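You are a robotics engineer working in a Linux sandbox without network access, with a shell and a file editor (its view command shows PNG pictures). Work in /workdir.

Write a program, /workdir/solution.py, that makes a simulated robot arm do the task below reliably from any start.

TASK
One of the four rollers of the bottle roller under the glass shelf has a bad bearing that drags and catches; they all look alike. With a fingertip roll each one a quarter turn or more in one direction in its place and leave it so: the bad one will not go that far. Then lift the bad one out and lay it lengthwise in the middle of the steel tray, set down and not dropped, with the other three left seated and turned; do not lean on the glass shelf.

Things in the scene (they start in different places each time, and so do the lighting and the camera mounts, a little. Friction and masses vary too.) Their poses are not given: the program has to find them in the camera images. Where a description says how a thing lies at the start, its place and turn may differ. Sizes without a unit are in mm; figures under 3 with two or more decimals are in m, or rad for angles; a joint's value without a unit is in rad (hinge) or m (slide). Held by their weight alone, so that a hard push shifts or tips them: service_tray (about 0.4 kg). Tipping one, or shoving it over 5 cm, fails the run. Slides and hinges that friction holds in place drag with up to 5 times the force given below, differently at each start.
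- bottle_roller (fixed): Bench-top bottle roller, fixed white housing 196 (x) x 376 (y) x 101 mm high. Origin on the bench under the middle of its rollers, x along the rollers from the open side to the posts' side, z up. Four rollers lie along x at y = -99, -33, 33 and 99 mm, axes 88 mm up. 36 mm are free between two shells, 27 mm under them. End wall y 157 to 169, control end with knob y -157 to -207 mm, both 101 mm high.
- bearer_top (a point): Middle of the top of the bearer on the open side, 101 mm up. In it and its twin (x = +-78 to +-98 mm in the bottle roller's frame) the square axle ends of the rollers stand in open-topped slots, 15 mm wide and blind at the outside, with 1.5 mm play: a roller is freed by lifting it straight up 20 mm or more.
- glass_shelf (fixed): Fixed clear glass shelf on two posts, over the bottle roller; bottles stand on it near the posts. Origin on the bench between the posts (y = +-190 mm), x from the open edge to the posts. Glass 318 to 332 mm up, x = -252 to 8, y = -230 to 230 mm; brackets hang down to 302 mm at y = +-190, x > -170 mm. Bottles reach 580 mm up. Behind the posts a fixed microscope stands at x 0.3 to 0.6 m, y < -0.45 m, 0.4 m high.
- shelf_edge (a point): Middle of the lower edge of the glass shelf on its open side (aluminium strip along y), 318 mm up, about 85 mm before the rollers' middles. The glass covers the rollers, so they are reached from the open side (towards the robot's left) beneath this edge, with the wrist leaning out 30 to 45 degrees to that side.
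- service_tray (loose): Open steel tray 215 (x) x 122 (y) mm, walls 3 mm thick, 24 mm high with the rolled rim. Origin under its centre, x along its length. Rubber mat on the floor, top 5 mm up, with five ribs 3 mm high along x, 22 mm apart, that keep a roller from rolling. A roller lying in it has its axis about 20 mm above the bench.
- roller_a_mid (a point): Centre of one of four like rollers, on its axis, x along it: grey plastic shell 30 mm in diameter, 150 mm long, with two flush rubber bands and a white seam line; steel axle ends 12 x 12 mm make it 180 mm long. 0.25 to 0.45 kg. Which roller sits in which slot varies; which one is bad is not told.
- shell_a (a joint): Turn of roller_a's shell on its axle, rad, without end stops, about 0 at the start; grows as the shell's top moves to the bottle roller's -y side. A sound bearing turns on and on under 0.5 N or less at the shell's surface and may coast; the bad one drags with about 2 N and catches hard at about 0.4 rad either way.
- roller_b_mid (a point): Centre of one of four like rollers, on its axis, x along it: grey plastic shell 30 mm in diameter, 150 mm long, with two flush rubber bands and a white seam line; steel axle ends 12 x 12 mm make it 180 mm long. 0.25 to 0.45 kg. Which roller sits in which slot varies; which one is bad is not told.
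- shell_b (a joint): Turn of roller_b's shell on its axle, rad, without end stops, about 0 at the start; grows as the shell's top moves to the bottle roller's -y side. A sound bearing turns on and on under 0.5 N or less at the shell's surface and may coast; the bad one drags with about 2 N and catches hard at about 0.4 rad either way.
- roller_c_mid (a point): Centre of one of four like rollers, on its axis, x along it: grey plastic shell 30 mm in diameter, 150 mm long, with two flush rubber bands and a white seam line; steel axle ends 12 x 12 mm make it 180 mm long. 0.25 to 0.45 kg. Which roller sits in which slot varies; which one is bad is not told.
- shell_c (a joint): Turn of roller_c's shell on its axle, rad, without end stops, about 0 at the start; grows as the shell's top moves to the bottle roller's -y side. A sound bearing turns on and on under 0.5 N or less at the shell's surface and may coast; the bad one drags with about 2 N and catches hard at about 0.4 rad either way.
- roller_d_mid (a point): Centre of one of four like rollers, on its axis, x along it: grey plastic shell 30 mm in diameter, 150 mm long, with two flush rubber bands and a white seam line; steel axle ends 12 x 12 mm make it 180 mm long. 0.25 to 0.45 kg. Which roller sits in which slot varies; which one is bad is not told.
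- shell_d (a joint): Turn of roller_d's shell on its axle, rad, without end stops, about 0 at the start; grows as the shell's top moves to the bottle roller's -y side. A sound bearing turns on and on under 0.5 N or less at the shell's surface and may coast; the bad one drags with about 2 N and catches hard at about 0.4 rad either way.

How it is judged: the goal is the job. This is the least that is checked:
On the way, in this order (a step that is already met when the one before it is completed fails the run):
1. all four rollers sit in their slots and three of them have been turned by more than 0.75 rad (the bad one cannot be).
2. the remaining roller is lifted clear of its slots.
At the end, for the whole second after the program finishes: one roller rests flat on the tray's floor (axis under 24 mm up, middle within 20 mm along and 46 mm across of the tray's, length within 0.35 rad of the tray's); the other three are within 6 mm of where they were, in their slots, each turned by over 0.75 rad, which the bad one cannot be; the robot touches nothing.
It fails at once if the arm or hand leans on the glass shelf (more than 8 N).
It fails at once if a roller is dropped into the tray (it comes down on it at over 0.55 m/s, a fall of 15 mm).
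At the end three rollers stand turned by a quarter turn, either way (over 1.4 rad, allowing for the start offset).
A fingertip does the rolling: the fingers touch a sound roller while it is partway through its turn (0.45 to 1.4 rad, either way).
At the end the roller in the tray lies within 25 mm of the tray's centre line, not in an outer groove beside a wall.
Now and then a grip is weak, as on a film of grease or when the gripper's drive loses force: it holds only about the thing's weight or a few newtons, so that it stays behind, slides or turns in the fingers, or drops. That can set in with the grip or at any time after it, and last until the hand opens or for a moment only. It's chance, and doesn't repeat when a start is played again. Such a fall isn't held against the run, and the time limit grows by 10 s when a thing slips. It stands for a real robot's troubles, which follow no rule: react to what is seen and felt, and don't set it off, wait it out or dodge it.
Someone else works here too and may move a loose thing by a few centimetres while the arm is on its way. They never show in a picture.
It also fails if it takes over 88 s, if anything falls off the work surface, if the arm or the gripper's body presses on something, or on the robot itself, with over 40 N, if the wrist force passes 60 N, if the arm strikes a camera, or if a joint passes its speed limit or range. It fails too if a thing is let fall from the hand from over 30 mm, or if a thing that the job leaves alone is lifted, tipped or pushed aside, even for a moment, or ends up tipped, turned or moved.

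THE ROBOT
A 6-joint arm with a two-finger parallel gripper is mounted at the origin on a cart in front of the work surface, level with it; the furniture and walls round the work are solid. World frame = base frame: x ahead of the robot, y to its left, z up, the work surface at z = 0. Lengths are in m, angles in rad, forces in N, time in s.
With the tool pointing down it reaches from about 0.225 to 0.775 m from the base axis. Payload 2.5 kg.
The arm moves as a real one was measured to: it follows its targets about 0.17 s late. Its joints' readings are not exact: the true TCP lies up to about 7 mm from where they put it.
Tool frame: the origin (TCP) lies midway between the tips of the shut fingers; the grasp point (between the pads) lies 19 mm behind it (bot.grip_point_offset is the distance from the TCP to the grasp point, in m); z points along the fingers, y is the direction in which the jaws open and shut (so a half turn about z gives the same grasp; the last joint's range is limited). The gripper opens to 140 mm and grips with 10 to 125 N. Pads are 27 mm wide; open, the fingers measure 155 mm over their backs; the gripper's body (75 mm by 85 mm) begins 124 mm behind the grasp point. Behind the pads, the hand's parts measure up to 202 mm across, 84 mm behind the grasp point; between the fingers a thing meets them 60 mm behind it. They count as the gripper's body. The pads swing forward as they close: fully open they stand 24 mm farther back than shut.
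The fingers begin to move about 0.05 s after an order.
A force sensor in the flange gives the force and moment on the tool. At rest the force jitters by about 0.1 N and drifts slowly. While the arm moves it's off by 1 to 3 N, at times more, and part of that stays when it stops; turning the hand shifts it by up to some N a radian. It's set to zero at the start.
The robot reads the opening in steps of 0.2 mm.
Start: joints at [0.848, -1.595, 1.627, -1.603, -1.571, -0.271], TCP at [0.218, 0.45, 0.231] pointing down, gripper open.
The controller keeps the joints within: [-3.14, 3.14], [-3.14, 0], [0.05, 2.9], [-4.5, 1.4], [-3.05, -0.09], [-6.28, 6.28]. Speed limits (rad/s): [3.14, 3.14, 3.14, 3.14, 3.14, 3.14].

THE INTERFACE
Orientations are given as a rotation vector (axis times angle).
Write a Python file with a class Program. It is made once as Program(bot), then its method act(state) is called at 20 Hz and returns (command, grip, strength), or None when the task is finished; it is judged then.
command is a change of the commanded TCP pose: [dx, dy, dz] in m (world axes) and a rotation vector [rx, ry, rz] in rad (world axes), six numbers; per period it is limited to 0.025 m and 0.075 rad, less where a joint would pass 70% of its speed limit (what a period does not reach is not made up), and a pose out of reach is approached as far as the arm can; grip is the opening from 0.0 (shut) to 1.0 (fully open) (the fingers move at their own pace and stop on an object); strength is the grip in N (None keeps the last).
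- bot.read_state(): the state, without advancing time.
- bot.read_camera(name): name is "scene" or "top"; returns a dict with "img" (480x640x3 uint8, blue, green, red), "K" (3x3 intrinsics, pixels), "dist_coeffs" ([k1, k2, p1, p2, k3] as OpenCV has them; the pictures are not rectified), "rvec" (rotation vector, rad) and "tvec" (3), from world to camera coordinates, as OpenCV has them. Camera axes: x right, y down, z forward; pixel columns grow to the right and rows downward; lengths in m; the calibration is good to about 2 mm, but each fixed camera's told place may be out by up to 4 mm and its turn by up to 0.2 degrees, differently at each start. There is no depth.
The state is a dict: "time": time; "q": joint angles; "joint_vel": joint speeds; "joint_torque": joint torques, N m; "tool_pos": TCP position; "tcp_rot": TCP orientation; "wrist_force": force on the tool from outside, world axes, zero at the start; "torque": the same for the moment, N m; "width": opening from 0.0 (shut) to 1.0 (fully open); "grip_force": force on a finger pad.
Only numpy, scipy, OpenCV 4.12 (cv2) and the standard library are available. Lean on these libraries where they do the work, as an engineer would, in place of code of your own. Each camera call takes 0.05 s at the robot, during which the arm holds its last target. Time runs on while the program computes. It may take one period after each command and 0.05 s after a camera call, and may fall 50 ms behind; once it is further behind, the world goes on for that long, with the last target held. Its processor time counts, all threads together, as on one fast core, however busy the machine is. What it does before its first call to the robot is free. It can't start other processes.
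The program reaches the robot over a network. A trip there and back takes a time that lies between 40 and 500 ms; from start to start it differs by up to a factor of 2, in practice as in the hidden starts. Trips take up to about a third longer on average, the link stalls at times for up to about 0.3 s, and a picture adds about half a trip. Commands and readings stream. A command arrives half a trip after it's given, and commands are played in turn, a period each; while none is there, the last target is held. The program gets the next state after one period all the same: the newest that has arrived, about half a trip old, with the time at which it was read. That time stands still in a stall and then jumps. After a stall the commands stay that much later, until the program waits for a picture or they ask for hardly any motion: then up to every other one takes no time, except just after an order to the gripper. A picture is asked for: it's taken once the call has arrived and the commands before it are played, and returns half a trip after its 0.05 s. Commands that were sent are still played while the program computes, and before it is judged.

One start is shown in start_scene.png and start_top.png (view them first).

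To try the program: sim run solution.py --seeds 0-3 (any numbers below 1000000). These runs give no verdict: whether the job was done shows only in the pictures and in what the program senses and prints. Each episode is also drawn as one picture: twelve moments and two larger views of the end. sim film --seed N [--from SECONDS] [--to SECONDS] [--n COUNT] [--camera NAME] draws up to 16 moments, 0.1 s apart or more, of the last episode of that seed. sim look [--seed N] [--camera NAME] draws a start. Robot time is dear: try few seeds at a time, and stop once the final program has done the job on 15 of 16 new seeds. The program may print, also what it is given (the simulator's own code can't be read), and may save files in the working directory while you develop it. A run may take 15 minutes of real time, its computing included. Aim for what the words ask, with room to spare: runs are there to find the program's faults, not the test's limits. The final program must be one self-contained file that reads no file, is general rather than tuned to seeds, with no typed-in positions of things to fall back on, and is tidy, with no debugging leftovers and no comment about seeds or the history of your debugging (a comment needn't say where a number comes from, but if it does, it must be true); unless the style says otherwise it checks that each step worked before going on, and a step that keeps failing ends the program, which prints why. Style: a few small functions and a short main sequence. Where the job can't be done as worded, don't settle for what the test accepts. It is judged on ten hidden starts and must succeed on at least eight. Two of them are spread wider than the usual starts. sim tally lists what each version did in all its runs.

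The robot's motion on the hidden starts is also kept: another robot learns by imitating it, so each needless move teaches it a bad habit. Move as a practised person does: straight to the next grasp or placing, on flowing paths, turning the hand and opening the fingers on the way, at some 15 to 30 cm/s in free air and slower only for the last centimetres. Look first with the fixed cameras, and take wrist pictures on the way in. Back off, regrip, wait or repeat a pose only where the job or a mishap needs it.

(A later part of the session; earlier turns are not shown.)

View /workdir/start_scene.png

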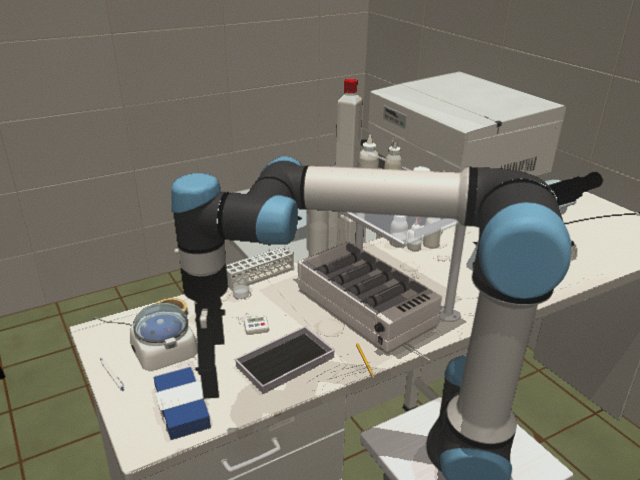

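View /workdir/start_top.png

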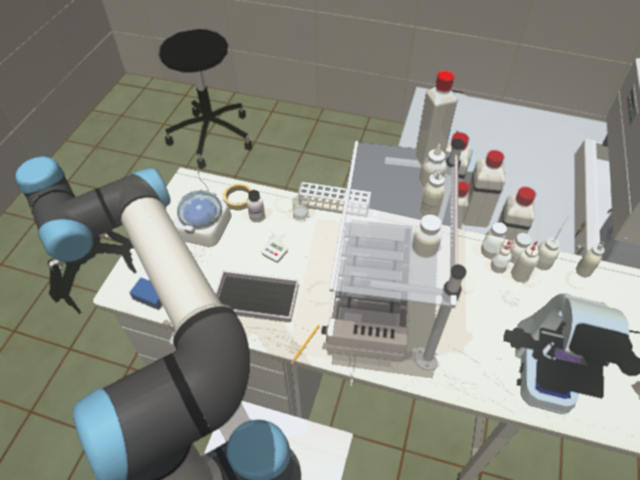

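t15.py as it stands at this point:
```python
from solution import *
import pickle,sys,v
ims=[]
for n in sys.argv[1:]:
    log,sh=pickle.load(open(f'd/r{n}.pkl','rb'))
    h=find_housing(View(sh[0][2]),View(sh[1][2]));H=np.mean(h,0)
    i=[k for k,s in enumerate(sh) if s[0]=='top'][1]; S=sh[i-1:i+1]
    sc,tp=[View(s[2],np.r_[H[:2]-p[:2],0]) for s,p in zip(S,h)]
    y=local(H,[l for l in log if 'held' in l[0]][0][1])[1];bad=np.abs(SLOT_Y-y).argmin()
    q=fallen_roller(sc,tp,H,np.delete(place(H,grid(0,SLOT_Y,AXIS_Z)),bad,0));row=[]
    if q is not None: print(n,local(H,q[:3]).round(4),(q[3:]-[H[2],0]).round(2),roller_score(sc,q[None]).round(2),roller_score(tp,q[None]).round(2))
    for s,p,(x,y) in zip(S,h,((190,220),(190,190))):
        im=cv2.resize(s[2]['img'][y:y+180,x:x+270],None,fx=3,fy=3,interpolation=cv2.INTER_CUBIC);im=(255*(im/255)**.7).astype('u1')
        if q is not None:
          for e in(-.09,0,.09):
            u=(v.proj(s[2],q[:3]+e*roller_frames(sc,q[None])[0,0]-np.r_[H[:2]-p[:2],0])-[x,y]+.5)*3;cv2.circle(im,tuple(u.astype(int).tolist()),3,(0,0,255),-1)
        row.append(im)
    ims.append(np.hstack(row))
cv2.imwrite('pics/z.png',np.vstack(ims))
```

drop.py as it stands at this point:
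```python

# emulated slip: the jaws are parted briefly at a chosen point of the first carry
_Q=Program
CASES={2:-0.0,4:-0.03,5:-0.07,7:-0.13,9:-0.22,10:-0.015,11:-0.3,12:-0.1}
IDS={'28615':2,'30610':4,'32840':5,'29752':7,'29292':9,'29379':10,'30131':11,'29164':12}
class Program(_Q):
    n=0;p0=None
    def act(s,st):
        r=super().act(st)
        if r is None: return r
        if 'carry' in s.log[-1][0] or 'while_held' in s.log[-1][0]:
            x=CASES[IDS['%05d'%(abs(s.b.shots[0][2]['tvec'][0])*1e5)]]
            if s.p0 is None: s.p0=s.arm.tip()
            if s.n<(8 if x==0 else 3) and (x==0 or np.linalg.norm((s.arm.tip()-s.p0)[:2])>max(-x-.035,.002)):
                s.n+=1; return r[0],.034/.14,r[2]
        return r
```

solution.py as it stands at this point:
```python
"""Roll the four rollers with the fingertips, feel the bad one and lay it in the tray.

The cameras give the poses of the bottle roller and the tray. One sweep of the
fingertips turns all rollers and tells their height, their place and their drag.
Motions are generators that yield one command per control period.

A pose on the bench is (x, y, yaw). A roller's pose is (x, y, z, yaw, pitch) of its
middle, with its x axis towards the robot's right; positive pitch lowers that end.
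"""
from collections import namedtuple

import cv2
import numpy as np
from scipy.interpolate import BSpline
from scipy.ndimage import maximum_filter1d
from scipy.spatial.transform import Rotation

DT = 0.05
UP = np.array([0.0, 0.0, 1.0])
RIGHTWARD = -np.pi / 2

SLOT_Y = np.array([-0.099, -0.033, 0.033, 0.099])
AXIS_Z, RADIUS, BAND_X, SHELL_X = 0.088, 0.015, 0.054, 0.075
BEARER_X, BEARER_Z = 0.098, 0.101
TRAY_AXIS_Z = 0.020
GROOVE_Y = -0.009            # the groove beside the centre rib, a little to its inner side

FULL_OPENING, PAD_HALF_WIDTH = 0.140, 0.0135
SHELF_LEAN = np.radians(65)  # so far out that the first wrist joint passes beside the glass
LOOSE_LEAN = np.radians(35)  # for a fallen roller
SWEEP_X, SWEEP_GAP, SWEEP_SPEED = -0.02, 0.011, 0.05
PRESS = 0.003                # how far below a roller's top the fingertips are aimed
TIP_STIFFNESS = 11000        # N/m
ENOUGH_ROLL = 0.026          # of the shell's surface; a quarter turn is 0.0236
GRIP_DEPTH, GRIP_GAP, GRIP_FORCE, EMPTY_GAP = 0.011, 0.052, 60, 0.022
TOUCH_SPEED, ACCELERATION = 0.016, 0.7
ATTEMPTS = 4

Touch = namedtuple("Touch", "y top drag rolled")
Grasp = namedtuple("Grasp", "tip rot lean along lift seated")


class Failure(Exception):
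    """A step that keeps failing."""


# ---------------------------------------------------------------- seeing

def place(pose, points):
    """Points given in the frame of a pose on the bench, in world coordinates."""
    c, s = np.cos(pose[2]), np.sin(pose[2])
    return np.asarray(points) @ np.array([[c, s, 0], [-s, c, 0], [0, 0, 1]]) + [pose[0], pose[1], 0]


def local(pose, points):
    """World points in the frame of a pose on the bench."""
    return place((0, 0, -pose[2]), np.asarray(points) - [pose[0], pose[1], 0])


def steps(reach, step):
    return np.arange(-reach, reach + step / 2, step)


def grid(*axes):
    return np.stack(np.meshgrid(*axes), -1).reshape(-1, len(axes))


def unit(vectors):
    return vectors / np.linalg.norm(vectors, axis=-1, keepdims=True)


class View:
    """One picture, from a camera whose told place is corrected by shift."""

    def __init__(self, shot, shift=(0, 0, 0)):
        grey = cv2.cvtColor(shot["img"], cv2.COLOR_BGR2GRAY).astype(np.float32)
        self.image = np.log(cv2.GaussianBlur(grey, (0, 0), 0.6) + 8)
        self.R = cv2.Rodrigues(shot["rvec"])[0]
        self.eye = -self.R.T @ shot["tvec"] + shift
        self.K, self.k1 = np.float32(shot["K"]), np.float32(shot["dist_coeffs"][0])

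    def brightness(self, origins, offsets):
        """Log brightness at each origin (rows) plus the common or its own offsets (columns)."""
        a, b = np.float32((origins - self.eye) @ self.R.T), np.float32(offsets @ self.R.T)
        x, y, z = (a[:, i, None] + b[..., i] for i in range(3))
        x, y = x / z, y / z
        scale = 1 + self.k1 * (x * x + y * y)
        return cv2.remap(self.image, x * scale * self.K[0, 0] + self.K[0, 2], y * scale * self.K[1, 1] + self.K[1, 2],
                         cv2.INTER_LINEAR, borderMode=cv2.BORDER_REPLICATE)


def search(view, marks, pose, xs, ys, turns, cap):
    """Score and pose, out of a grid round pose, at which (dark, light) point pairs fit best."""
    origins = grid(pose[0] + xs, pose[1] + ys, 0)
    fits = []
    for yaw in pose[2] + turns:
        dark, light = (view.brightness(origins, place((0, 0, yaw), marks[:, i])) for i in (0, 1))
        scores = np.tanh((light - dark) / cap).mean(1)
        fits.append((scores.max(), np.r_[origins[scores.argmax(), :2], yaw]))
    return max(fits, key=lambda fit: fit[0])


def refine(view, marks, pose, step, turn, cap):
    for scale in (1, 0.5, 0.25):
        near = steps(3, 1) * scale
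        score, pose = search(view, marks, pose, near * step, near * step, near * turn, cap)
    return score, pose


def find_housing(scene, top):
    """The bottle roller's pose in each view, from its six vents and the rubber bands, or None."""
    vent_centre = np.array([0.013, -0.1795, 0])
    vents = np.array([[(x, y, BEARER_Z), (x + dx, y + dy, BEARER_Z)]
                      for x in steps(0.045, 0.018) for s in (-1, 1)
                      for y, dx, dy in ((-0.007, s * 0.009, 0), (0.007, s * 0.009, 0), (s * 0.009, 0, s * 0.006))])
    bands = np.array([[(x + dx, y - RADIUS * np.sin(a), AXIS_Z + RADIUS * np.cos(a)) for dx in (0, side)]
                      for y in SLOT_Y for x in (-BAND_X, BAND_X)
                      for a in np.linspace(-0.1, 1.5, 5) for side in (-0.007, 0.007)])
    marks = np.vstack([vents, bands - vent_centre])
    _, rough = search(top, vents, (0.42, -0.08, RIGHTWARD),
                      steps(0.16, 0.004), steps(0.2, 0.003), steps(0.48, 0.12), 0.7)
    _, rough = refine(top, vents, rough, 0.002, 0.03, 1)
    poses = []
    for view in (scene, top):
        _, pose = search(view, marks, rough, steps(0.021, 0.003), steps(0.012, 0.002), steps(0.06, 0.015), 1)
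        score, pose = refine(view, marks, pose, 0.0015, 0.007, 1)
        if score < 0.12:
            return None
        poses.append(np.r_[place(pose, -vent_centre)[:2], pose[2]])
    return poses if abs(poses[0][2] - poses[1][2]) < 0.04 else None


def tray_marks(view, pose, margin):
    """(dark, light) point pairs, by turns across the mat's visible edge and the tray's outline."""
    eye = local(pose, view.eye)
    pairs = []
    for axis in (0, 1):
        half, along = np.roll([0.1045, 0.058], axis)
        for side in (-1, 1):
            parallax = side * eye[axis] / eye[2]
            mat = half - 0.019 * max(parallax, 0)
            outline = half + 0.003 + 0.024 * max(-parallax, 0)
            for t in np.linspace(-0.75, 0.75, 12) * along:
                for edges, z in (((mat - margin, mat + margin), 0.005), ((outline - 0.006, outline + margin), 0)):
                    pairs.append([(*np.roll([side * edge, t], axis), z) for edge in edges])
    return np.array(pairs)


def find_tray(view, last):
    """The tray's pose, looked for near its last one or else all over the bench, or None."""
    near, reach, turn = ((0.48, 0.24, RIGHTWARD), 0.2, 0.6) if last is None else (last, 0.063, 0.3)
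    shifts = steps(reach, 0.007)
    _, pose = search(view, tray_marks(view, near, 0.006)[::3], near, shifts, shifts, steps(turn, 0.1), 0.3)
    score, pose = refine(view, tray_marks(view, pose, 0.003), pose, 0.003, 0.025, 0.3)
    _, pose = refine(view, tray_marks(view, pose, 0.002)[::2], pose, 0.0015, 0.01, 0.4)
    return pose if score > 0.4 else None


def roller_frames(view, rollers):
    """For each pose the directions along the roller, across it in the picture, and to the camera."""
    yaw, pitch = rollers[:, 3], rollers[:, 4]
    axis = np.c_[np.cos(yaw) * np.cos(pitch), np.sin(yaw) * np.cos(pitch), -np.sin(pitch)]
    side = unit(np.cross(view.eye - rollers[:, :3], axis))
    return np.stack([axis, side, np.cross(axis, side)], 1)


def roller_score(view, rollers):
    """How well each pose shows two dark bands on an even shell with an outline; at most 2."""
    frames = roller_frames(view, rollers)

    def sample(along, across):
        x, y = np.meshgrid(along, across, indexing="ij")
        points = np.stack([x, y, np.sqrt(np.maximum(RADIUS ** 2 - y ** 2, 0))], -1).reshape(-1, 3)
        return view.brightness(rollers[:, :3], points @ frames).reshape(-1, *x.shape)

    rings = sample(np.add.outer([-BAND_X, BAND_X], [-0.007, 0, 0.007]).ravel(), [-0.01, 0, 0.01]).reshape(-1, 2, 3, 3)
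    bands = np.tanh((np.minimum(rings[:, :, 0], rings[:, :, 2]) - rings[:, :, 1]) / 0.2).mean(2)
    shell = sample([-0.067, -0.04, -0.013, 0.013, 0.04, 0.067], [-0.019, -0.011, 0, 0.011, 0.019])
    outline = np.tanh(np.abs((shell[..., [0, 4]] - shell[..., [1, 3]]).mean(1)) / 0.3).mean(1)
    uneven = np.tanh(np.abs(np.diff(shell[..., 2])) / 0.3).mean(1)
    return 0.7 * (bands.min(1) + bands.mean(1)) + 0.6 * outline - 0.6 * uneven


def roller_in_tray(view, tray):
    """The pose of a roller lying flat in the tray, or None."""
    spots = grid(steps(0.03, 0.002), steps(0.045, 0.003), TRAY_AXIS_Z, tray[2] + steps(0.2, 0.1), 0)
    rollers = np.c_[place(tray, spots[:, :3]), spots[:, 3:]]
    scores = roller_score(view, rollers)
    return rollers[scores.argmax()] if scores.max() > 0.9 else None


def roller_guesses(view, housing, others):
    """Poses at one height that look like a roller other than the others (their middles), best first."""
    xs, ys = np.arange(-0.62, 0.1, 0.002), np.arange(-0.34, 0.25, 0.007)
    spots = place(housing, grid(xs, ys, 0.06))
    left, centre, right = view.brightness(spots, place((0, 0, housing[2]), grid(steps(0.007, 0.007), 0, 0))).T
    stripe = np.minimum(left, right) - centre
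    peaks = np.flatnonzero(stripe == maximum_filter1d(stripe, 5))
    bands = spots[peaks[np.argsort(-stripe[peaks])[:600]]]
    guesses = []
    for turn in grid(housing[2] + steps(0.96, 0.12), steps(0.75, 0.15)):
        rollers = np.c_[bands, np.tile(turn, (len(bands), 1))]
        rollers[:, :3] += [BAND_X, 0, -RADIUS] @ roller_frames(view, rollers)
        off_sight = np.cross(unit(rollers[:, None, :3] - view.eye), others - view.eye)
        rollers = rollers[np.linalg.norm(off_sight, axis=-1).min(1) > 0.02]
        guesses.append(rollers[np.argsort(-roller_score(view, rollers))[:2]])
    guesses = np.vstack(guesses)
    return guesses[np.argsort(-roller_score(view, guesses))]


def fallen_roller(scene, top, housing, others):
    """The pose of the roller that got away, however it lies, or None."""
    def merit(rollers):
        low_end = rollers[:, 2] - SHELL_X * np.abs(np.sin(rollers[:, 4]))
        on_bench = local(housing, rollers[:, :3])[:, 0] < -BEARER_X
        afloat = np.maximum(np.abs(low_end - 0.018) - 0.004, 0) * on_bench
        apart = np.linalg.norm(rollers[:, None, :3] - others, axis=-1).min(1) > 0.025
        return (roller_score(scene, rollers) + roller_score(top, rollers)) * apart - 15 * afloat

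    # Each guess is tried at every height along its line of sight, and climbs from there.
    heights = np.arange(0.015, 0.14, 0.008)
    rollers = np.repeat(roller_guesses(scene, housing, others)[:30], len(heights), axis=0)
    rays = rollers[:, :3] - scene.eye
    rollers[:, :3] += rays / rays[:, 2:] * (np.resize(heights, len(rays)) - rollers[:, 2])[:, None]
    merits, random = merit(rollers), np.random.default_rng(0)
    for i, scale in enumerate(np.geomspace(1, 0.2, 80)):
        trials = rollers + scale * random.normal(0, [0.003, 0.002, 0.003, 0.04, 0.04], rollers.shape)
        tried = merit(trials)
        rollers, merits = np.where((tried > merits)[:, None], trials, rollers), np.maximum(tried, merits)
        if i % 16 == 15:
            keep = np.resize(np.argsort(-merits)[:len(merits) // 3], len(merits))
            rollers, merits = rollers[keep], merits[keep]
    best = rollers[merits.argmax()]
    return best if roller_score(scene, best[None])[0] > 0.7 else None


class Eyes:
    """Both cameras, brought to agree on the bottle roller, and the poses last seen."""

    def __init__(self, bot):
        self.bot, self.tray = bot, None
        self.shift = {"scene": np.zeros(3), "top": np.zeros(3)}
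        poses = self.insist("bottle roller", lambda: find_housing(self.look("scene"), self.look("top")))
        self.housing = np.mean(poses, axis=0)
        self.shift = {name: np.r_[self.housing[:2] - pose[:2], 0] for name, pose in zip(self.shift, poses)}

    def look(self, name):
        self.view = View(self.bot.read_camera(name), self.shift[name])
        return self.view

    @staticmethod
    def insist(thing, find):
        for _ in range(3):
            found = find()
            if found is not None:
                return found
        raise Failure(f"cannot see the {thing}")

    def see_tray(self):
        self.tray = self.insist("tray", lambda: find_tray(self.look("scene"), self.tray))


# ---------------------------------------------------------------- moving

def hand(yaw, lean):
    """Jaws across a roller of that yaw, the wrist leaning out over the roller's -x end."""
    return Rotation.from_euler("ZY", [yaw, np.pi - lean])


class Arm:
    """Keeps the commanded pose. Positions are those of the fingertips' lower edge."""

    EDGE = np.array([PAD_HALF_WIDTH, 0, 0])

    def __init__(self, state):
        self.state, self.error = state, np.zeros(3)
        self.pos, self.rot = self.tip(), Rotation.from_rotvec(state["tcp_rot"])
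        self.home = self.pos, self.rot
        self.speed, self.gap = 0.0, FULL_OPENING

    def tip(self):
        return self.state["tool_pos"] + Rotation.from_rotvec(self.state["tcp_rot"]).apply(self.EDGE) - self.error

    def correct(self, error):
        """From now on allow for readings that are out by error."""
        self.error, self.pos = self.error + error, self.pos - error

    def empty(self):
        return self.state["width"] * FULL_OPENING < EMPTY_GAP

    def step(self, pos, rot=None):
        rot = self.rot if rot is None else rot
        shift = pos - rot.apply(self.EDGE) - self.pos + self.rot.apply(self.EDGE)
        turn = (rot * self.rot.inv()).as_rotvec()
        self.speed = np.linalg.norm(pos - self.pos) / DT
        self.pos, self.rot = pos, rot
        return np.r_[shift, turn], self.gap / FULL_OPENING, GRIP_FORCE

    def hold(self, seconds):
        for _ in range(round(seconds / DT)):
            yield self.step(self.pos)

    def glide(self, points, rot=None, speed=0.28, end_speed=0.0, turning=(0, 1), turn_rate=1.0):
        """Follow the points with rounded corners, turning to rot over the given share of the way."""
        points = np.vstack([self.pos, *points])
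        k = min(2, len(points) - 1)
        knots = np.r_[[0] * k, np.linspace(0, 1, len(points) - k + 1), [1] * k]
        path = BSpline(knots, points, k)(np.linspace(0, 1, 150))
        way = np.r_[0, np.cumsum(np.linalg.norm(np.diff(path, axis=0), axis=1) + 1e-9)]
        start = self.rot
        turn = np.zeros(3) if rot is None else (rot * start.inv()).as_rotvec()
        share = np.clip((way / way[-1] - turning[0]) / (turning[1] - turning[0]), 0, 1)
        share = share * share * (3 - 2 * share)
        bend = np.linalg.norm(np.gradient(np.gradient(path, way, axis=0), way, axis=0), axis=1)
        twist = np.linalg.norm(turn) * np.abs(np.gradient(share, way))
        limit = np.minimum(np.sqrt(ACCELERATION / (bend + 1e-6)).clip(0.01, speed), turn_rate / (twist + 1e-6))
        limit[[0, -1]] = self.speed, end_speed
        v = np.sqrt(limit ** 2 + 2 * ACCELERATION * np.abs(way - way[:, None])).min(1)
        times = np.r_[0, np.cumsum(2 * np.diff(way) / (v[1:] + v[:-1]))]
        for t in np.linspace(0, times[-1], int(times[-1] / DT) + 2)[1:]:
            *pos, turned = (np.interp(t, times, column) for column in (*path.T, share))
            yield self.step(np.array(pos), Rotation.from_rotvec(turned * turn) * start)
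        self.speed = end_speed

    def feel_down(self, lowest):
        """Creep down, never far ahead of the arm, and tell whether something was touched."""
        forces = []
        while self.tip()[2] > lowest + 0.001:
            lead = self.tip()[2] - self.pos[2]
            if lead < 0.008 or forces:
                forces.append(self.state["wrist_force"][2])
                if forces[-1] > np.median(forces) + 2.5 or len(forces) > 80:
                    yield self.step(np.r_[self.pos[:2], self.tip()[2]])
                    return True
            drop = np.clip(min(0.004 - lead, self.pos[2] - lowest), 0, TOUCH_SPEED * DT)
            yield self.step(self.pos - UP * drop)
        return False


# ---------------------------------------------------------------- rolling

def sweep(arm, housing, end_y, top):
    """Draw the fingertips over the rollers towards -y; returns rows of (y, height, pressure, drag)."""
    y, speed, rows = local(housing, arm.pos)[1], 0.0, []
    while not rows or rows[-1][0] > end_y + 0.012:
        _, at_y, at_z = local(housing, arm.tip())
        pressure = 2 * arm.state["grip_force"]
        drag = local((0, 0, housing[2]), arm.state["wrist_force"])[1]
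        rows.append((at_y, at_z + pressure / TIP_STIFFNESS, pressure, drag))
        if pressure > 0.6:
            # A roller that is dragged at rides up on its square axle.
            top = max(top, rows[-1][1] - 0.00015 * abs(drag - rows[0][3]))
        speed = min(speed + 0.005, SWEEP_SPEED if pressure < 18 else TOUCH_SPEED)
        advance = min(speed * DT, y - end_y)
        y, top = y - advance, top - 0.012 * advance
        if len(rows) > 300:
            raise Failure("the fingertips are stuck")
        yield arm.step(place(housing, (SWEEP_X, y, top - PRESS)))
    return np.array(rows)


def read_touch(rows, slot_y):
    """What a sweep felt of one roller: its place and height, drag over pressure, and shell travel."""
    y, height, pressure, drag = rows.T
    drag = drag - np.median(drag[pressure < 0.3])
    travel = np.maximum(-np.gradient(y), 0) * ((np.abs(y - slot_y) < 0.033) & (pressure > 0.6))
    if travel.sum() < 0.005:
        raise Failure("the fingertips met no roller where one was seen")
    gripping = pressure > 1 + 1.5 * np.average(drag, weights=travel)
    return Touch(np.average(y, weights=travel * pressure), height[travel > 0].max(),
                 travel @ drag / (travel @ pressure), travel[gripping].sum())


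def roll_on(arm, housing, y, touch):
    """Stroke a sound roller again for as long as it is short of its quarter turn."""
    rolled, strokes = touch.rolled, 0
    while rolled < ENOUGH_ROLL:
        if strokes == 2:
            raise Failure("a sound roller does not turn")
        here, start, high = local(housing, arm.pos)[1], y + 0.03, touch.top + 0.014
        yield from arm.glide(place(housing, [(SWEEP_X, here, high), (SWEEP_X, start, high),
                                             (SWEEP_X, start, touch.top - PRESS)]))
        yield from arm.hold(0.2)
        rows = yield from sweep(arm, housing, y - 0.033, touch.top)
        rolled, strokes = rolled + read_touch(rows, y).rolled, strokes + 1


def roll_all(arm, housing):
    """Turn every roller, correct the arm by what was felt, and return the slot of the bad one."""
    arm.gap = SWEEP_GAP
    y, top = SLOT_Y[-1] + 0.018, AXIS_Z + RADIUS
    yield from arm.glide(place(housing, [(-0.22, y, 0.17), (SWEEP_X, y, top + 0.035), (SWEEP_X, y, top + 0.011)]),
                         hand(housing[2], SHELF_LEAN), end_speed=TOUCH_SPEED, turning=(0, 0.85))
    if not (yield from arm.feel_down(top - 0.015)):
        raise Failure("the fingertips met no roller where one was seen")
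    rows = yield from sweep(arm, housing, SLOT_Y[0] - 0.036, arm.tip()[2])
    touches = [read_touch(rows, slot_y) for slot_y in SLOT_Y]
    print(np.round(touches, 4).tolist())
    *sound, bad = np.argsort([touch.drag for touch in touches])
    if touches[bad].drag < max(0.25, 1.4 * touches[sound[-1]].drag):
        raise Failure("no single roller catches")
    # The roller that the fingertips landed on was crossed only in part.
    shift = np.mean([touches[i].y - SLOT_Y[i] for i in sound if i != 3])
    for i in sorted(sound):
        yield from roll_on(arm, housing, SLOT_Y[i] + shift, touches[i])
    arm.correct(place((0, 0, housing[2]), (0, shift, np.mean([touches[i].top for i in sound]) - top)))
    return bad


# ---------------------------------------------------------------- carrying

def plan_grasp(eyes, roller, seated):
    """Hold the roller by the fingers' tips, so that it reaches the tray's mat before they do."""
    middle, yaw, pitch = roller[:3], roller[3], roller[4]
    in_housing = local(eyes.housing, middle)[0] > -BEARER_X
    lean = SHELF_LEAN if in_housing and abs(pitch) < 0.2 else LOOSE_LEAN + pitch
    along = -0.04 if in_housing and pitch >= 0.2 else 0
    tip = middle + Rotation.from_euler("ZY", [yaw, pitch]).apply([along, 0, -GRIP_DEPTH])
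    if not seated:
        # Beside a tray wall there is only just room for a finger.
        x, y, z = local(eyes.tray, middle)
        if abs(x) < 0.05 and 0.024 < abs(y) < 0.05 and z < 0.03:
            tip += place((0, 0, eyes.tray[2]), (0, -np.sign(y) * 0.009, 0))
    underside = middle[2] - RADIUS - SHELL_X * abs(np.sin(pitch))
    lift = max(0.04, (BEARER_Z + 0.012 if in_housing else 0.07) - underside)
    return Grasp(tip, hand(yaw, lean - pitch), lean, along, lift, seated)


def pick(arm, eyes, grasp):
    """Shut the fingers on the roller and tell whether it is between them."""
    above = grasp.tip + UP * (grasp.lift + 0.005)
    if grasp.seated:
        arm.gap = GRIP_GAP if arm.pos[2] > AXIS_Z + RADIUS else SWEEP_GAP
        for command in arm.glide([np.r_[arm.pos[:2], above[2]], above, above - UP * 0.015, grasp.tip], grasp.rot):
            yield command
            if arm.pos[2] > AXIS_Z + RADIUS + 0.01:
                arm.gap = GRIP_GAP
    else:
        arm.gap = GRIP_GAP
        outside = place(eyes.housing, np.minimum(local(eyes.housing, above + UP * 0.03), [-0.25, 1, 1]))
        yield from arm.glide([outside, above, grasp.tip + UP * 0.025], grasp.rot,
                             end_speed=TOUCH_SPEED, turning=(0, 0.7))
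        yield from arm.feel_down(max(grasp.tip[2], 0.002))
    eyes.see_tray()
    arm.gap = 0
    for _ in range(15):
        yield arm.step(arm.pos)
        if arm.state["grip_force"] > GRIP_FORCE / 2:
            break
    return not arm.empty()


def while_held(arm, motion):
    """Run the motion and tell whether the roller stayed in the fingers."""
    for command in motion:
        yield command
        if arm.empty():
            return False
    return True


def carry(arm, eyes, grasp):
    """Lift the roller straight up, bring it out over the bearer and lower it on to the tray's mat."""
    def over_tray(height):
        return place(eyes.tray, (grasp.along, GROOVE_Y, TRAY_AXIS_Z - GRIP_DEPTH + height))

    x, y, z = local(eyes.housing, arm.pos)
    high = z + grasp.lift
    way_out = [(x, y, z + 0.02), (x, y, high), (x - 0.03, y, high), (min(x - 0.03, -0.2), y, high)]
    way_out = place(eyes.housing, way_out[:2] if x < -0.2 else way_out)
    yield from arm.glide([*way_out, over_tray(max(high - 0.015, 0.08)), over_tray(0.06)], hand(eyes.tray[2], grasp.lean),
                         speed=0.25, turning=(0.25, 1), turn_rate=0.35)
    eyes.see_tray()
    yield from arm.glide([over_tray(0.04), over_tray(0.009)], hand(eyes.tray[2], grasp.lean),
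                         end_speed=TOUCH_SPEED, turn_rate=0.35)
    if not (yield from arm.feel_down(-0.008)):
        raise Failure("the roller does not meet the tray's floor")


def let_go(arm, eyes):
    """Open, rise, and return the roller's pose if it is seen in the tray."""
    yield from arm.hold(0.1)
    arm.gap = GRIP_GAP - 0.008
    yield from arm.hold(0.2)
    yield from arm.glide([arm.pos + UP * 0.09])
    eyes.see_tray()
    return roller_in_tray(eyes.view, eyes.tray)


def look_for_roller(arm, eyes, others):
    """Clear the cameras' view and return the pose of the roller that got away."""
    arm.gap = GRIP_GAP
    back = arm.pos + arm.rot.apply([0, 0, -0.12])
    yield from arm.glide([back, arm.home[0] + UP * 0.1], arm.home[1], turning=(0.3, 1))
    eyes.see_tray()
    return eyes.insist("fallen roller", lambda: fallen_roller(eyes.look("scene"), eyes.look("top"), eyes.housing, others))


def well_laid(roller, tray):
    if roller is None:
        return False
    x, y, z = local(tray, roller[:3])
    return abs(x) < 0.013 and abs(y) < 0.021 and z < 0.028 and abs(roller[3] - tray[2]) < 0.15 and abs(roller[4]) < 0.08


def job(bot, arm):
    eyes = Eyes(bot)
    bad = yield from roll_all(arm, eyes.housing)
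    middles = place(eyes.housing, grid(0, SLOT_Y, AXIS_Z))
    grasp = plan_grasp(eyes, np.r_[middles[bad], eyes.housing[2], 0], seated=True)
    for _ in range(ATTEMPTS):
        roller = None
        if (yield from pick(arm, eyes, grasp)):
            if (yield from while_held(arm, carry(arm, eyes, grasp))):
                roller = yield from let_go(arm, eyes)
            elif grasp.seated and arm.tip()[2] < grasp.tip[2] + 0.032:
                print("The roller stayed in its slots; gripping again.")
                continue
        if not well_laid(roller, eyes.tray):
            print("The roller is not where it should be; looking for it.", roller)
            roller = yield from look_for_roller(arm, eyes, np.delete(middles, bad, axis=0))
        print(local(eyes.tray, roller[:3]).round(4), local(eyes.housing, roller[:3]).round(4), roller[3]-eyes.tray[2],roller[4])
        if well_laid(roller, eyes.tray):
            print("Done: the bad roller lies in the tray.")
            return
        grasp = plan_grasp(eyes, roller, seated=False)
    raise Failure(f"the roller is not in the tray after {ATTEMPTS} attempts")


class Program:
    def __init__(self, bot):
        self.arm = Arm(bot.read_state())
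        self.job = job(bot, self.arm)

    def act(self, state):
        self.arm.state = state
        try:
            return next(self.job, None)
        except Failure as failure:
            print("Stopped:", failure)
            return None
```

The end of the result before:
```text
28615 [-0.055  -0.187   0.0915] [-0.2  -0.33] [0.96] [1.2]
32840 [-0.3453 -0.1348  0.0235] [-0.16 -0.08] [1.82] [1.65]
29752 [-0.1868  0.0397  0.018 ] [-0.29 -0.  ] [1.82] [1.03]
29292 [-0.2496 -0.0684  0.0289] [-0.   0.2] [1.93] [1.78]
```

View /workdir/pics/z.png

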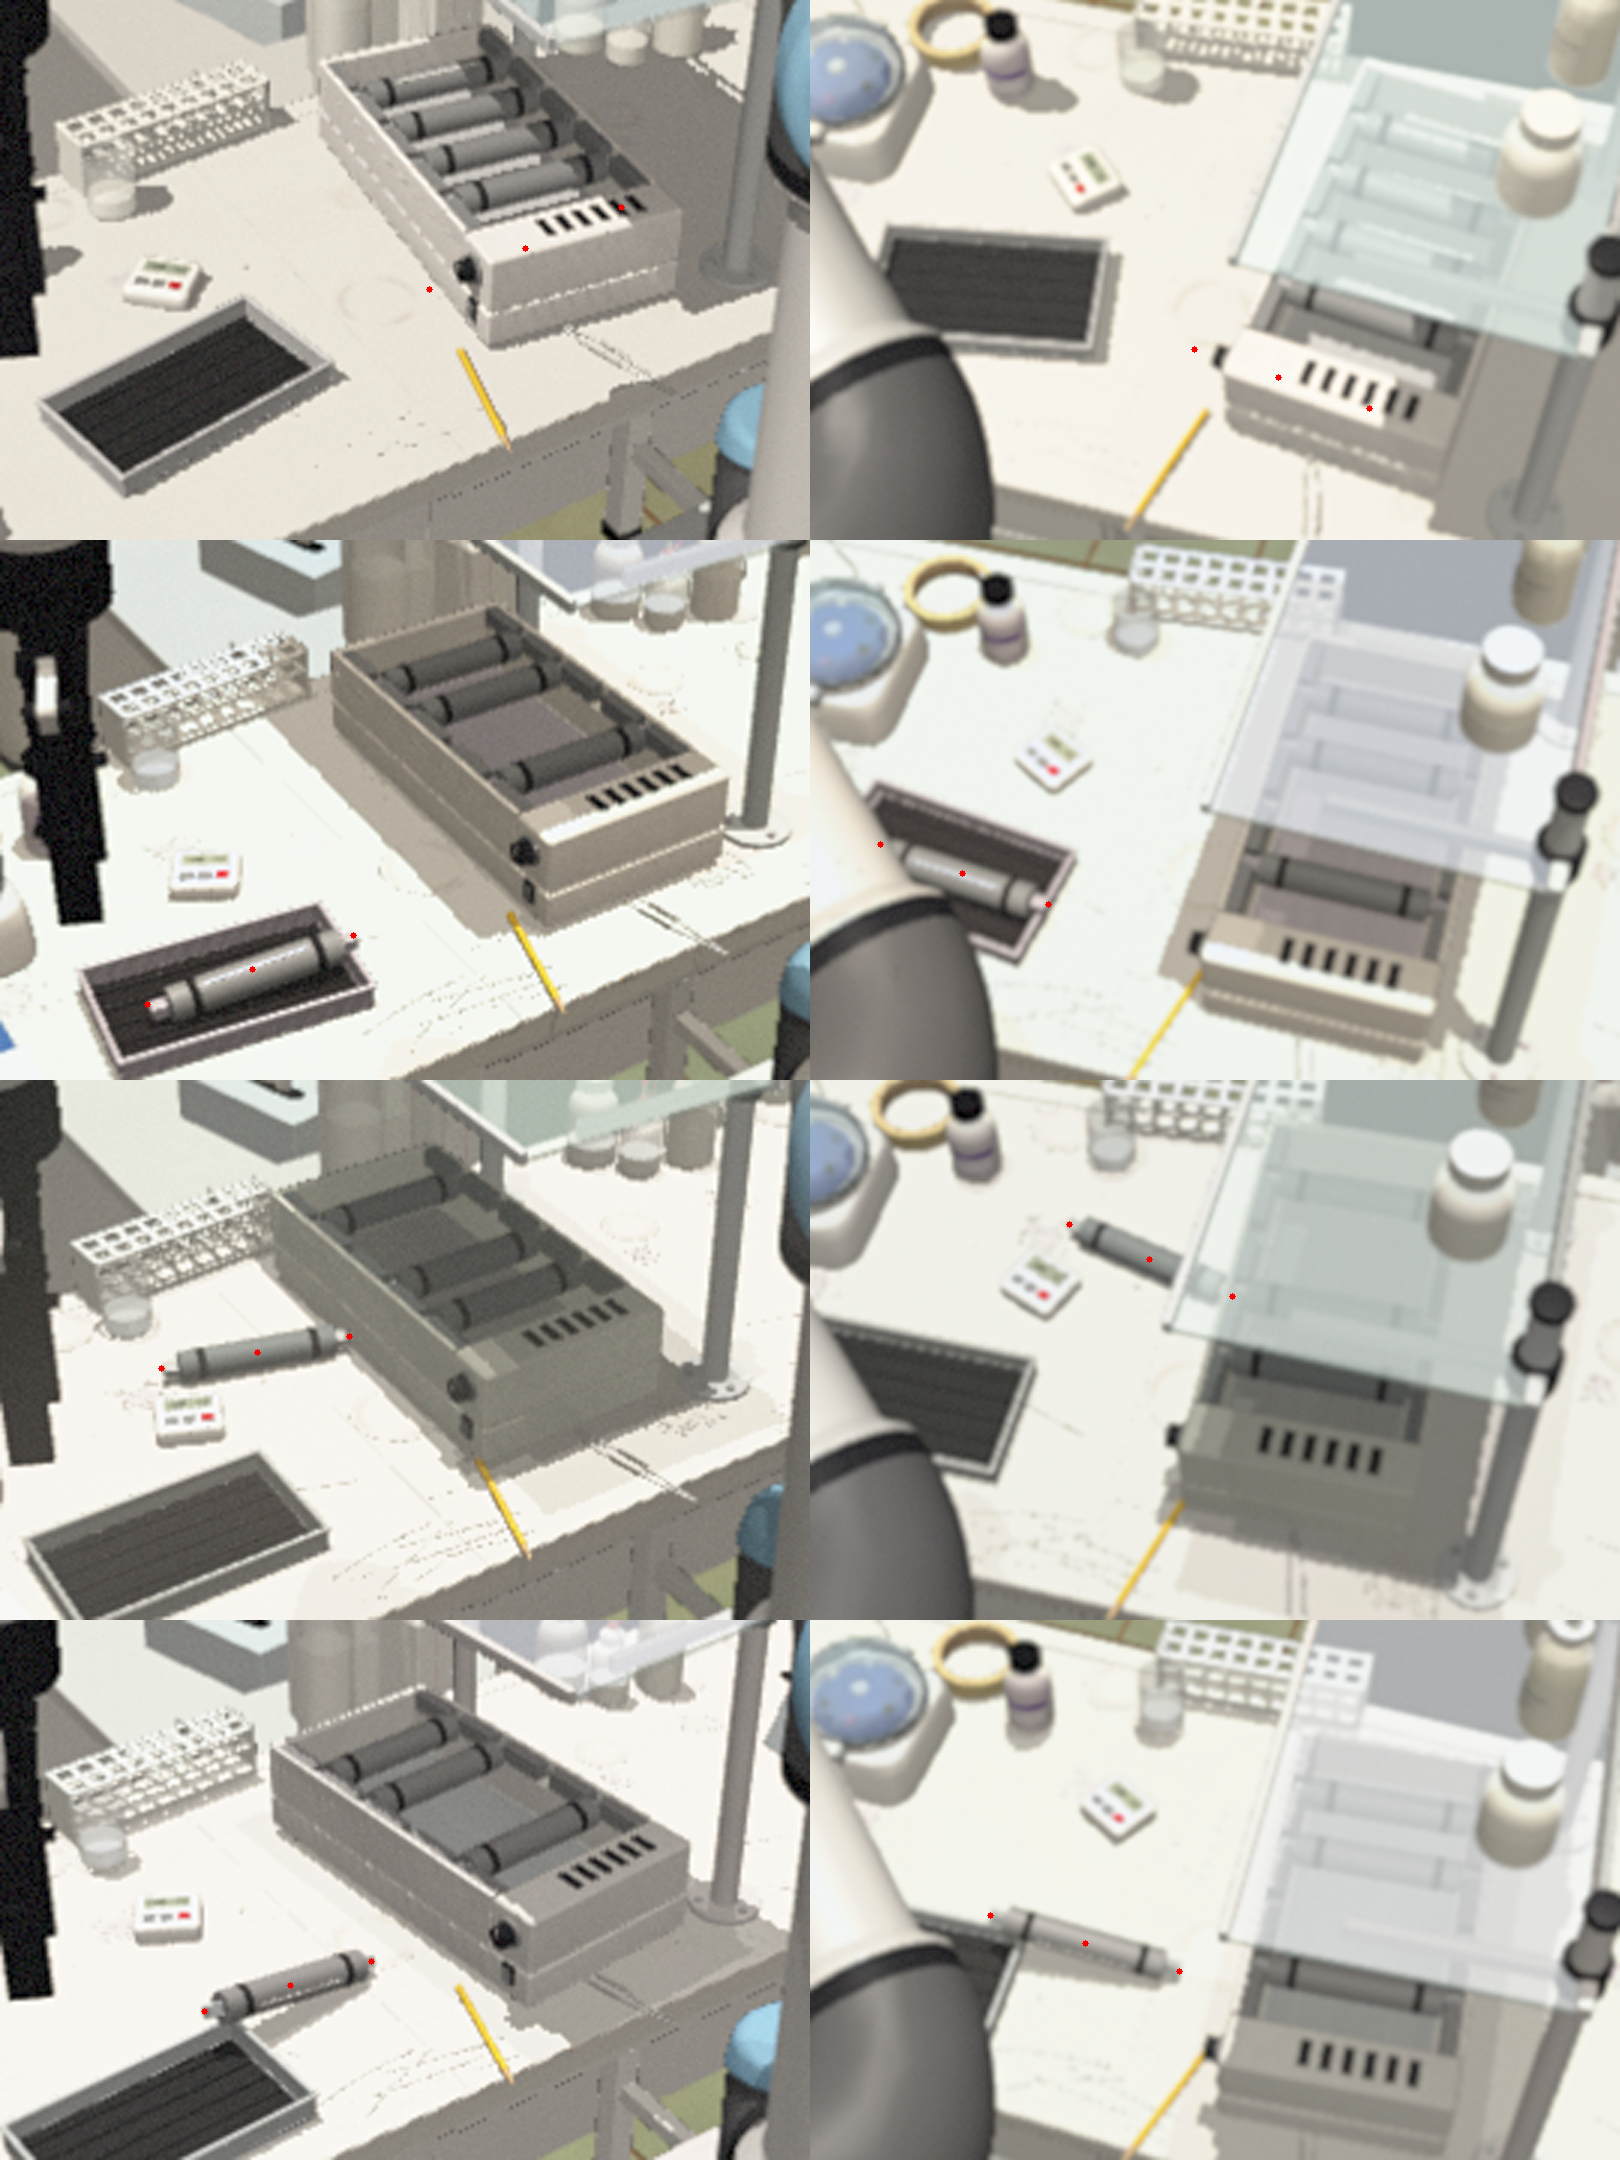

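```bash
cd /workdir; python3 - <<'E'
s=open('solution.py').read()
def rep(a,b):
    global s
    assert s.count(a)==1,a
    s=s.replace(a,b)
def between(a,b,new):
    global s
    i=s.index(a);j=s.index(b,i);s=s[:i]+new+s[j:]
between('def roller_in_tray','class Eyes','''def level_roller(view, pose, xs, ys, z, turns):
    """The pose of a roller lying level within a grid round a pose on the bench, or None."""
    spots = grid(xs, ys, z, pose[2] + turns, 0)
    rollers = np.c_[place(pose, spots[:, :3]), spots[:, 3:]]
    scores = roller_score(view, rollers)
    return rollers[scores.argmax()] if scores.max() > 0.9 else None


def roller_guesses(view, housing, score):
    """Poses at one height that put a band on a dark stripe of the picture, best score first."""
    spots = place(housing, grid(np.arange(-0.62, 0.1, 0.002), np.arange(-0.34, 0.25, 0.007), 0.06))
    left, centre, right = view.brightness(spots, place((0, 0, housing[2]), grid(steps(0.007, 0.007), 0, 0))).T
    stripe = np.minimum(left, right) - centre
    peaks = np.flatnonzero(stripe == maximum_filter1d(stripe, 5))
    bands = spots[peaks[np.argsort(-stripe[peaks])[:600]]]
    guesses = []
    for turn in grid(housing[2] + steps(0.96, 0.12), steps(0.75, 0.15)):
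        rollers = np.c_[bands, np.tile(turn, (len(bands), 1))]
        rollers[:, :3] += [BAND_X, 0, -RADIUS] @ roller_frames(view, rollers)
        guesses.append(rollers[np.argsort(-score(rollers))[:2]])
    guesses = np.vstack(guesses)
    return guesses[np.argsort(-score(guesses))]


def fallen_roller(scene, top, first, housing):
    """The pose of a roller that lies, in whatever way, where the first picture had none; or None."""
    def new(rollers):
        return roller_score(scene, rollers) - np.maximum(roller_score(first, rollers) - 0.3, 0)

    def merit(rollers):
        low_end = rollers[:, 2] - SHELL_X * np.abs(np.sin(rollers[:, 4]))
        on_bench = local(housing, rollers[:, :3])[:, 0] < -BEARER_X
        afloat = np.maximum(np.abs(low_end - 0.018) - 0.003, 0) * on_bench
        return new(rollers) + 0.7 * roller_score(top, rollers) - 15 * afloat

    # Each guess is tried at every height along its line of sight, and climbs from there.
    heights = np.arange(0.015, 0.14, 0.008)
    rollers = np.repeat(roller_guesses(scene, housing, new)[:30], len(heights), axis=0)
    rays = rollers[:, :3] - scene.eye
    rollers[:, :3] += rays / rays[:, 2:] * (np.resize(heights, len(rays)) - rollers[:, 2])[:, None]
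    merits, random = merit(rollers), np.random.default_rng(0)
    for i, scale in enumerate(np.geomspace(1, 0.2, 80)):
        trials = rollers + scale * random.normal(0, [0.003, 0.002, 0.003, 0.04, 0.04], rollers.shape)
        tried = merit(trials)
        rollers, merits = np.where((tried > merits)[:, None], trials, rollers), np.maximum(tried, merits)
        if i % 16 == 15:
            keep = np.resize(np.argsort(-merits)[:len(merits) // 3], len(merits))
            rollers, merits = rollers[keep], merits[keep]
    best = rollers[merits.argmax()]
    return best if new(best[None])[0] > 0.7 else None


''')
between('class Eyes','# ---------------------------------------------------------------- moving','''def insist(thing, find):
    for _ in range(3):
        found = find()
        if found is not None:
            return found
    raise Failure(f"cannot see the {thing}")


class Eyes:
    """Both cameras, brought to agree on the bottle roller, and the poses last seen."""

    def __init__(self, bot):
        self.bot, self.tray, self.shots = bot, None, {}
        self.shift = {"scene": np.zeros(3), "top": np.zeros(3)}
        poses = insist("bottle roller", lambda: find_housing(self.look("scene"), self.look("top")))
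        self.housing = np.mean(poses, axis=0)
        self.shift = {name: np.r_[self.housing[:2] - pose[:2], 0] for name, pose in zip(self.shift, poses)}
        self.first = self.latest("scene")

    def latest(self, name):
        return View(self.shots[name], self.shift[name])

    def look(self, name):
        self.shots[name] = self.bot.read_camera(name)
        return self.latest(name)

    def see_tray(self):
        self.tray = insist("tray", lambda: find_tray(self.look("scene"), self.tray))

    def see_roller(self, seated):
        """The bad roller's pose: seated if it is back in its slots, else wherever it lies."""
        self.see_tray()
        near = steps(0.003, 0.001)
        if level_roller(self.latest("scene"), seated[[0, 1, 3]], near, near, AXIS_Z, 0) is not None:
            return seated
        return insist("fallen roller",
                      lambda: fallen_roller(self.look("scene"), self.look("top"), self.first, self.housing))


''')
between('def pick(','def well_laid','''def pick(arm, eyes, grasp):
    """Shut the fingers on the roller and tell whether it is between them."""
    above = grasp.tip + UP * (grasp.lift + 0.005)
    if grasp.seated:
        clear = np.r_[arm.pos[:2], max(arm.pos[2], AXIS_Z + RADIUS + 0.009)]
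        yield from arm.glide([clear + UP * 0.003], end_speed=0.08)
        arm.gap = GRIP_GAP
        yield from arm.glide([clear + UP * 0.012, above, above - UP * 0.015, grasp.tip], grasp.rot)
    else:
        arm.gap = GRIP_GAP
        outside = place(eyes.housing, np.minimum(local(eyes.housing, above + UP * 0.03), [-0.25, 1, 1]))
        yield from arm.glide([outside, above, grasp.tip + UP * 0.025], grasp.rot,
                             end_speed=TOUCH_SPEED, turning=(0, 0.7))
        yield from arm.feel_down(grasp.tip[2] - 0.003)
    eyes.see_tray()
    arm.gap = 0
    for _ in range(15):
        yield arm.step(arm.pos)
        if arm.state["grip_force"] > GRIP_FORCE / 2:
            break
    return not arm.empty()


def until_slip(arm, motion):
    """Run the motion; returns None, or where the fingertips were when the roller left them."""
    held_at = arm.tip()
    for command in motion:
        yield command
        if arm.empty():
            return held_at
        if arm.state["grip_force"] > 0.3:
            held_at = arm.tip()
    return None


def carry(arm, eyes, grasp):
    """Lift the roller straight up, bring it out over the bearer and lower it on to the tray's mat."""
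    def over_tray(height):
        return place(eyes.tray, (grasp.along, GROOVE_Y, TRAY_AXIS_Z - GRIP_DEPTH + height))

    way = [(0, 0, 0.02), (0, 0, grasp.lift)]
    if local(eyes.housing, arm.pos)[0] - grasp.along > -BEARER_X:
        # The way out rises, so that the fingers clear a roller that slips and tips up on the bearer.
        way += [(-0.025, 0, grasp.lift + 0.011), (-0.13, 0, grasp.lift + 0.045), (-0.21, 0, grasp.lift + 0.03)]
    way = arm.pos + place((0, 0, eyes.housing[2]), way)
    yield from arm.glide([*way, over_tray(0.1), over_tray(0.06)], hand(eyes.tray[2], grasp.lean),
                         speed=0.25, turning=(0.25, 1), turn_rate=0.35 if grasp.lean > 1 else 0.8)
    eyes.see_tray()
    yield from arm.glide([over_tray(0.04), over_tray(0.009)], hand(eyes.tray[2], grasp.lean),
                         end_speed=TOUCH_SPEED, turn_rate=0.35)
    if not (yield from arm.feel_down(-0.008)):
        raise Failure("the roller does not meet the tray's floor")


def let_go(arm, eyes):
    """Open, rise, and return the roller's pose if it is seen in the tray."""
    yield from arm.hold(0.1)
    arm.gap = GRIP_GAP - 0.008
    yield from arm.hold(0.2)
    yield from arm.glide([arm.pos + UP * 0.09])
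    eyes.see_tray()
    return level_roller(eyes.latest("scene"), eyes.tray, steps(0.03, 0.002), steps(0.045, 0.003),
                        TRAY_AXIS_Z, steps(0.2, 0.1))


def clear_view(arm):
    """Draw back along the fingers and out of the cameras' sight of the bench."""
    arm.gap = GRIP_GAP
    back = arm.rot.apply([0, 0, -0.07])
    yield from arm.glide([arm.pos + back, arm.pos + 2 * back, arm.home[0] + UP * 0.1], arm.home[1], turning=(0.3, 1))


''')
between('def job(','class Program','''def job(bot, arm):
    eyes = Eyes(bot)
    bad = yield from roll_all(arm, eyes.housing)
    roller = seated = np.r_[place(eyes.housing, (0, SLOT_Y[bad], AXIS_Z)), eyes.housing[2], 0]
    for _ in range(ATTEMPTS):
        grasp, roller = plan_grasp(eyes, roller, roller is seated), None
        if (yield from pick(arm, eyes, grasp)):
            slipped_at = yield from until_slip(arm, carry(arm, eyes, grasp))
            if slipped_at is None:
                roller = yield from let_go(arm, eyes)
            elif grasp.seated and np.linalg.norm(slipped_at - grasp.tip) < 0.025:
                print("The roller stayed in its slots; gripping again.")
                roller = seated
                continue
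        if not well_laid(roller, eyes.tray):
            print("The roller is not where it should be; looking for it.")
            yield from clear_view(arm)
            roller = eyes.see_roller(seated)
        print(local(eyes.tray, roller[:3]).round(4), local(eyes.housing, roller[:3]).round(4), round(roller[3]-eyes.tray[2],2),round(roller[4],2))
        if well_laid(roller, eyes.tray):
            print("Done: the bad roller lies in the tray.")
            return
    raise Failure(f"the roller is not in the tray after {ATTEMPTS} attempts")


''')
open('solution.py','w').write(s)
s=open('t15.py').read()
s=s.replace("fallen_roller(sc,tp,H,np.delete(place(H,grid(0,SLOT_Y,AXIS_Z)),bad,0))","fallen_roller(sc,tp,View(sh[0][2],np.r_[H[:2]-h[0][:2],0]),H);print('seated',[roller_score(sc,np.r_[place(H,(0,y,AXIS_Z)),H[2],0][None])[0].round(2) for y in SLOT_Y])").replace("'held' in l[0]","'held' in l[0] or 'slip' in l[0]")
open('t15.py','w').write(s)
s=open('drop.py').read()
s=s.replace("'while_held'","'until_slip'").replace("(8 if x==0 else 3)","(8 if x==0 else 5)")
open('drop.py','w').write(s)
s=open('wrap.py').read()
s=s.replace("if r is None:","if r is None or np.linalg.norm(st['wrist_force'])>40:")
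open('wrap.py','w').write(s)
E
python3 t15.py 28615 32840 29752 29292 && { cat solution.py wrap.py drop.py > x.py; sim run x.py --seeds 2,4,5,7,9,10 | grep -v drawn; }
```

```text
seated [np.float32(1.7), np.float32(1.74), np.float32(1.71), np.float32(1.54)]
28615 [0.0417 0.1723 0.0372] [-0.06 -0.01] [1.52] [-0.03]
seated [np.float32(1.76), np.float32(-0.47), np.float32(1.73), np.float32(1.74)]
32840 [-0.3451 -0.1347  0.023 ] [-0.16 -0.07] [1.84] [1.63]
seated [np.float32(1.44), np.float32(1.49), np.float32(-0.63), np.float32(1.41)]
29752 [-0.187   0.0399  0.0178] [-0.29  0.01] [1.83] [1.02]
seated [np.float32(1.83), np.float32(-0.29), np.float32(1.82), np.float32(1.72)]
29292 [-0.2498 -0.069   0.0296] [-0.01  0.19] [1.93] [1.78]
seed 2: ran (21.22 s)
  peaks (forces smoothed over 0.04 s; joint_speed as a share of its limit): {'wrist_N': 20.69, 'joint_speed': 0.32}; upsets: ['service_tray was moved 19 mm at 16.0 s']
  printed:
    [[-0.0936, 0.1068, 0.0787, 0.0346], [-0.0274, 0.1072, 0.0647, 0.0348], [0.0383, 0.1078, 0.1022, 0.0349], [0.1023, 0.1096, 0.6351, 0.0183]]
    The roller stayed in its slots; gripping again.
    [ 0.006 -0.015  0.02 ] [-0.3382 -0.1474  0.02  ] 0.0 0.0
    Done: the bad roller lies in the tray.
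    id 28615
seed 4: ran (30.57 s, 0.51 s of it while the program computed)
  peaks (forces smoothed over 0.04 s; joint_speed as a share of its limit): {'wrist_N': 21.23, 'joint_speed': 0.32}
  printed:
    [[-0.0915, 0.1068, 0.0662, 0.0324], [-0.026, 0.1073, 0.0932, 0.0272], [0.0391, 0.1092, 0.8675, 0.0118], [0.104, 0.1084, 0.0229, 0.0306]]
    The roller is not where it should be; looking for it.
    [0.3929 0.219  0.0902] [-0.0233  0.0362  0.0902] -0.13 0.39
    [ 0.002 -0.009  0.02 ] [-0.3751 -0.2485  0.02  ] 0.0 0.0
    Done: the bad roller lies in the tray.
    id 30610
seed 5: ran (29.59 s, 0.83 s of it while the program computed)
  peaks (forces smoothed over 0.04 s; joint_speed as a share of its limit): {'wrist_N': 36.49, 'joint_speed': 0.39}
  printed:
    [[-0.0974, 0.1067, 0.0599, 0.0345], [-0.0324, 0.1087, 0.9743, 0.0124], [0.0351, 0.1077, 0.0697, 0.0344], [0.1017, 0.1082, 0.1054, 0.0338]]
    The roller is not where it should be; looking for it.
    [0.3642 0.0768 0.0898] [ 0.0002 -0.102   0.0898] 0.12 -0.0
    [ 0.002 -0.003  0.02 ] [-0.3696 -0.1354  0.02  ] 0.0 0.0
    Done: the bad roller lies in the tray.
    id 32840
seed 7: ran (29.54 s, 0.41 s of it while the program computed)
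  peaks (forces smoothed over 0.04 s; joint_speed as a share of its limit): {'wrist_N': 21.76, 'joint_speed': 0.35}
  printed:
    [[-0.0927, 0.1069, 0.0739, 0.0322], [-0.0272, 0.1074, 0.1304, 0.0324], [0.0385, 0.1093, 0.9032, 0.0122], [0.1036, 0.1084, 0.0111, 0.0311]]
    The roller is not where it should be; looking for it.
    [0.1749 0.2453 0.0178] [-0.1885  0.0889  0.0178] -0.05 0.01
    [ 0.002 -0.012  0.02 ] [-0.3689 -0.1642  0.02  ] 0.0 0.0
    Done: the bad roller lies in the tray.
    id 29752
seed 9: ran (35.06 s, 0.88 s of it while the program computed)
  peaks (forces smoothed over 0.04 s; joint_speed as a share of its limit): {'wrist_N': 24.1, 'joint_speed': 0.42}; upsets: ['service_tray was moved 22 mm at 13.5 s']
  printed:
    [[-0.0967, 0.1068, 0.0578, 0.0325], [-0.0315, 0.1088, 0.7981, 0.0142], [0.0353, 0.1077, 0.1202, 0.0349], [0.1021, 0.1082, 0.0796, 0.0325]]
    The roller is not where it should be; looking for it.
    [ 0.1751 -0.0268  0.0283] [-0.2455 -0.1533  0.0283] 0.07 0.18
    The roller is not where it should be; looking for it.
    [ 0.1778 -0.0274  0.0284] [-0.2427 -0.1537  0.0284] 0.03 0.18
    [ 0.    -0.012  0.02 ] [-0.42   -0.1332  0.02  ] 0.0 0.0
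    Done: the bad roller lies in the tray.
    id 29292
seed 10: ran (28.04 s, 0.4 s of it while the program computed)
  peaks (forces smoothed over 0.04 s; joint_speed as a share of its limit): {'wrist_N': 24.17, 'joint_speed': 0.4}
  printed:
    [[-0.0971, 0.1086, 0.819, 0.0166], [-0.0298, 0.1075, 0.0626, 0.0368], [0.0358, 0.108, 0.1019, 0.0349], [0.1023, 0.1085, 0.0597, 0.0318]]
    The roller is not where it should be; looking for it.
    [ 0.3388 -0.05    0.0888] [-0.0162 -0.0961  0.0888] -0.14 0.4
    [ 0.002 -0.012  0.02 ] [-0.3544 -0.1138  0.02  ] 0.0 0.0
    Done: the bad roller lies in the tray.
    id 29379
6 run
```

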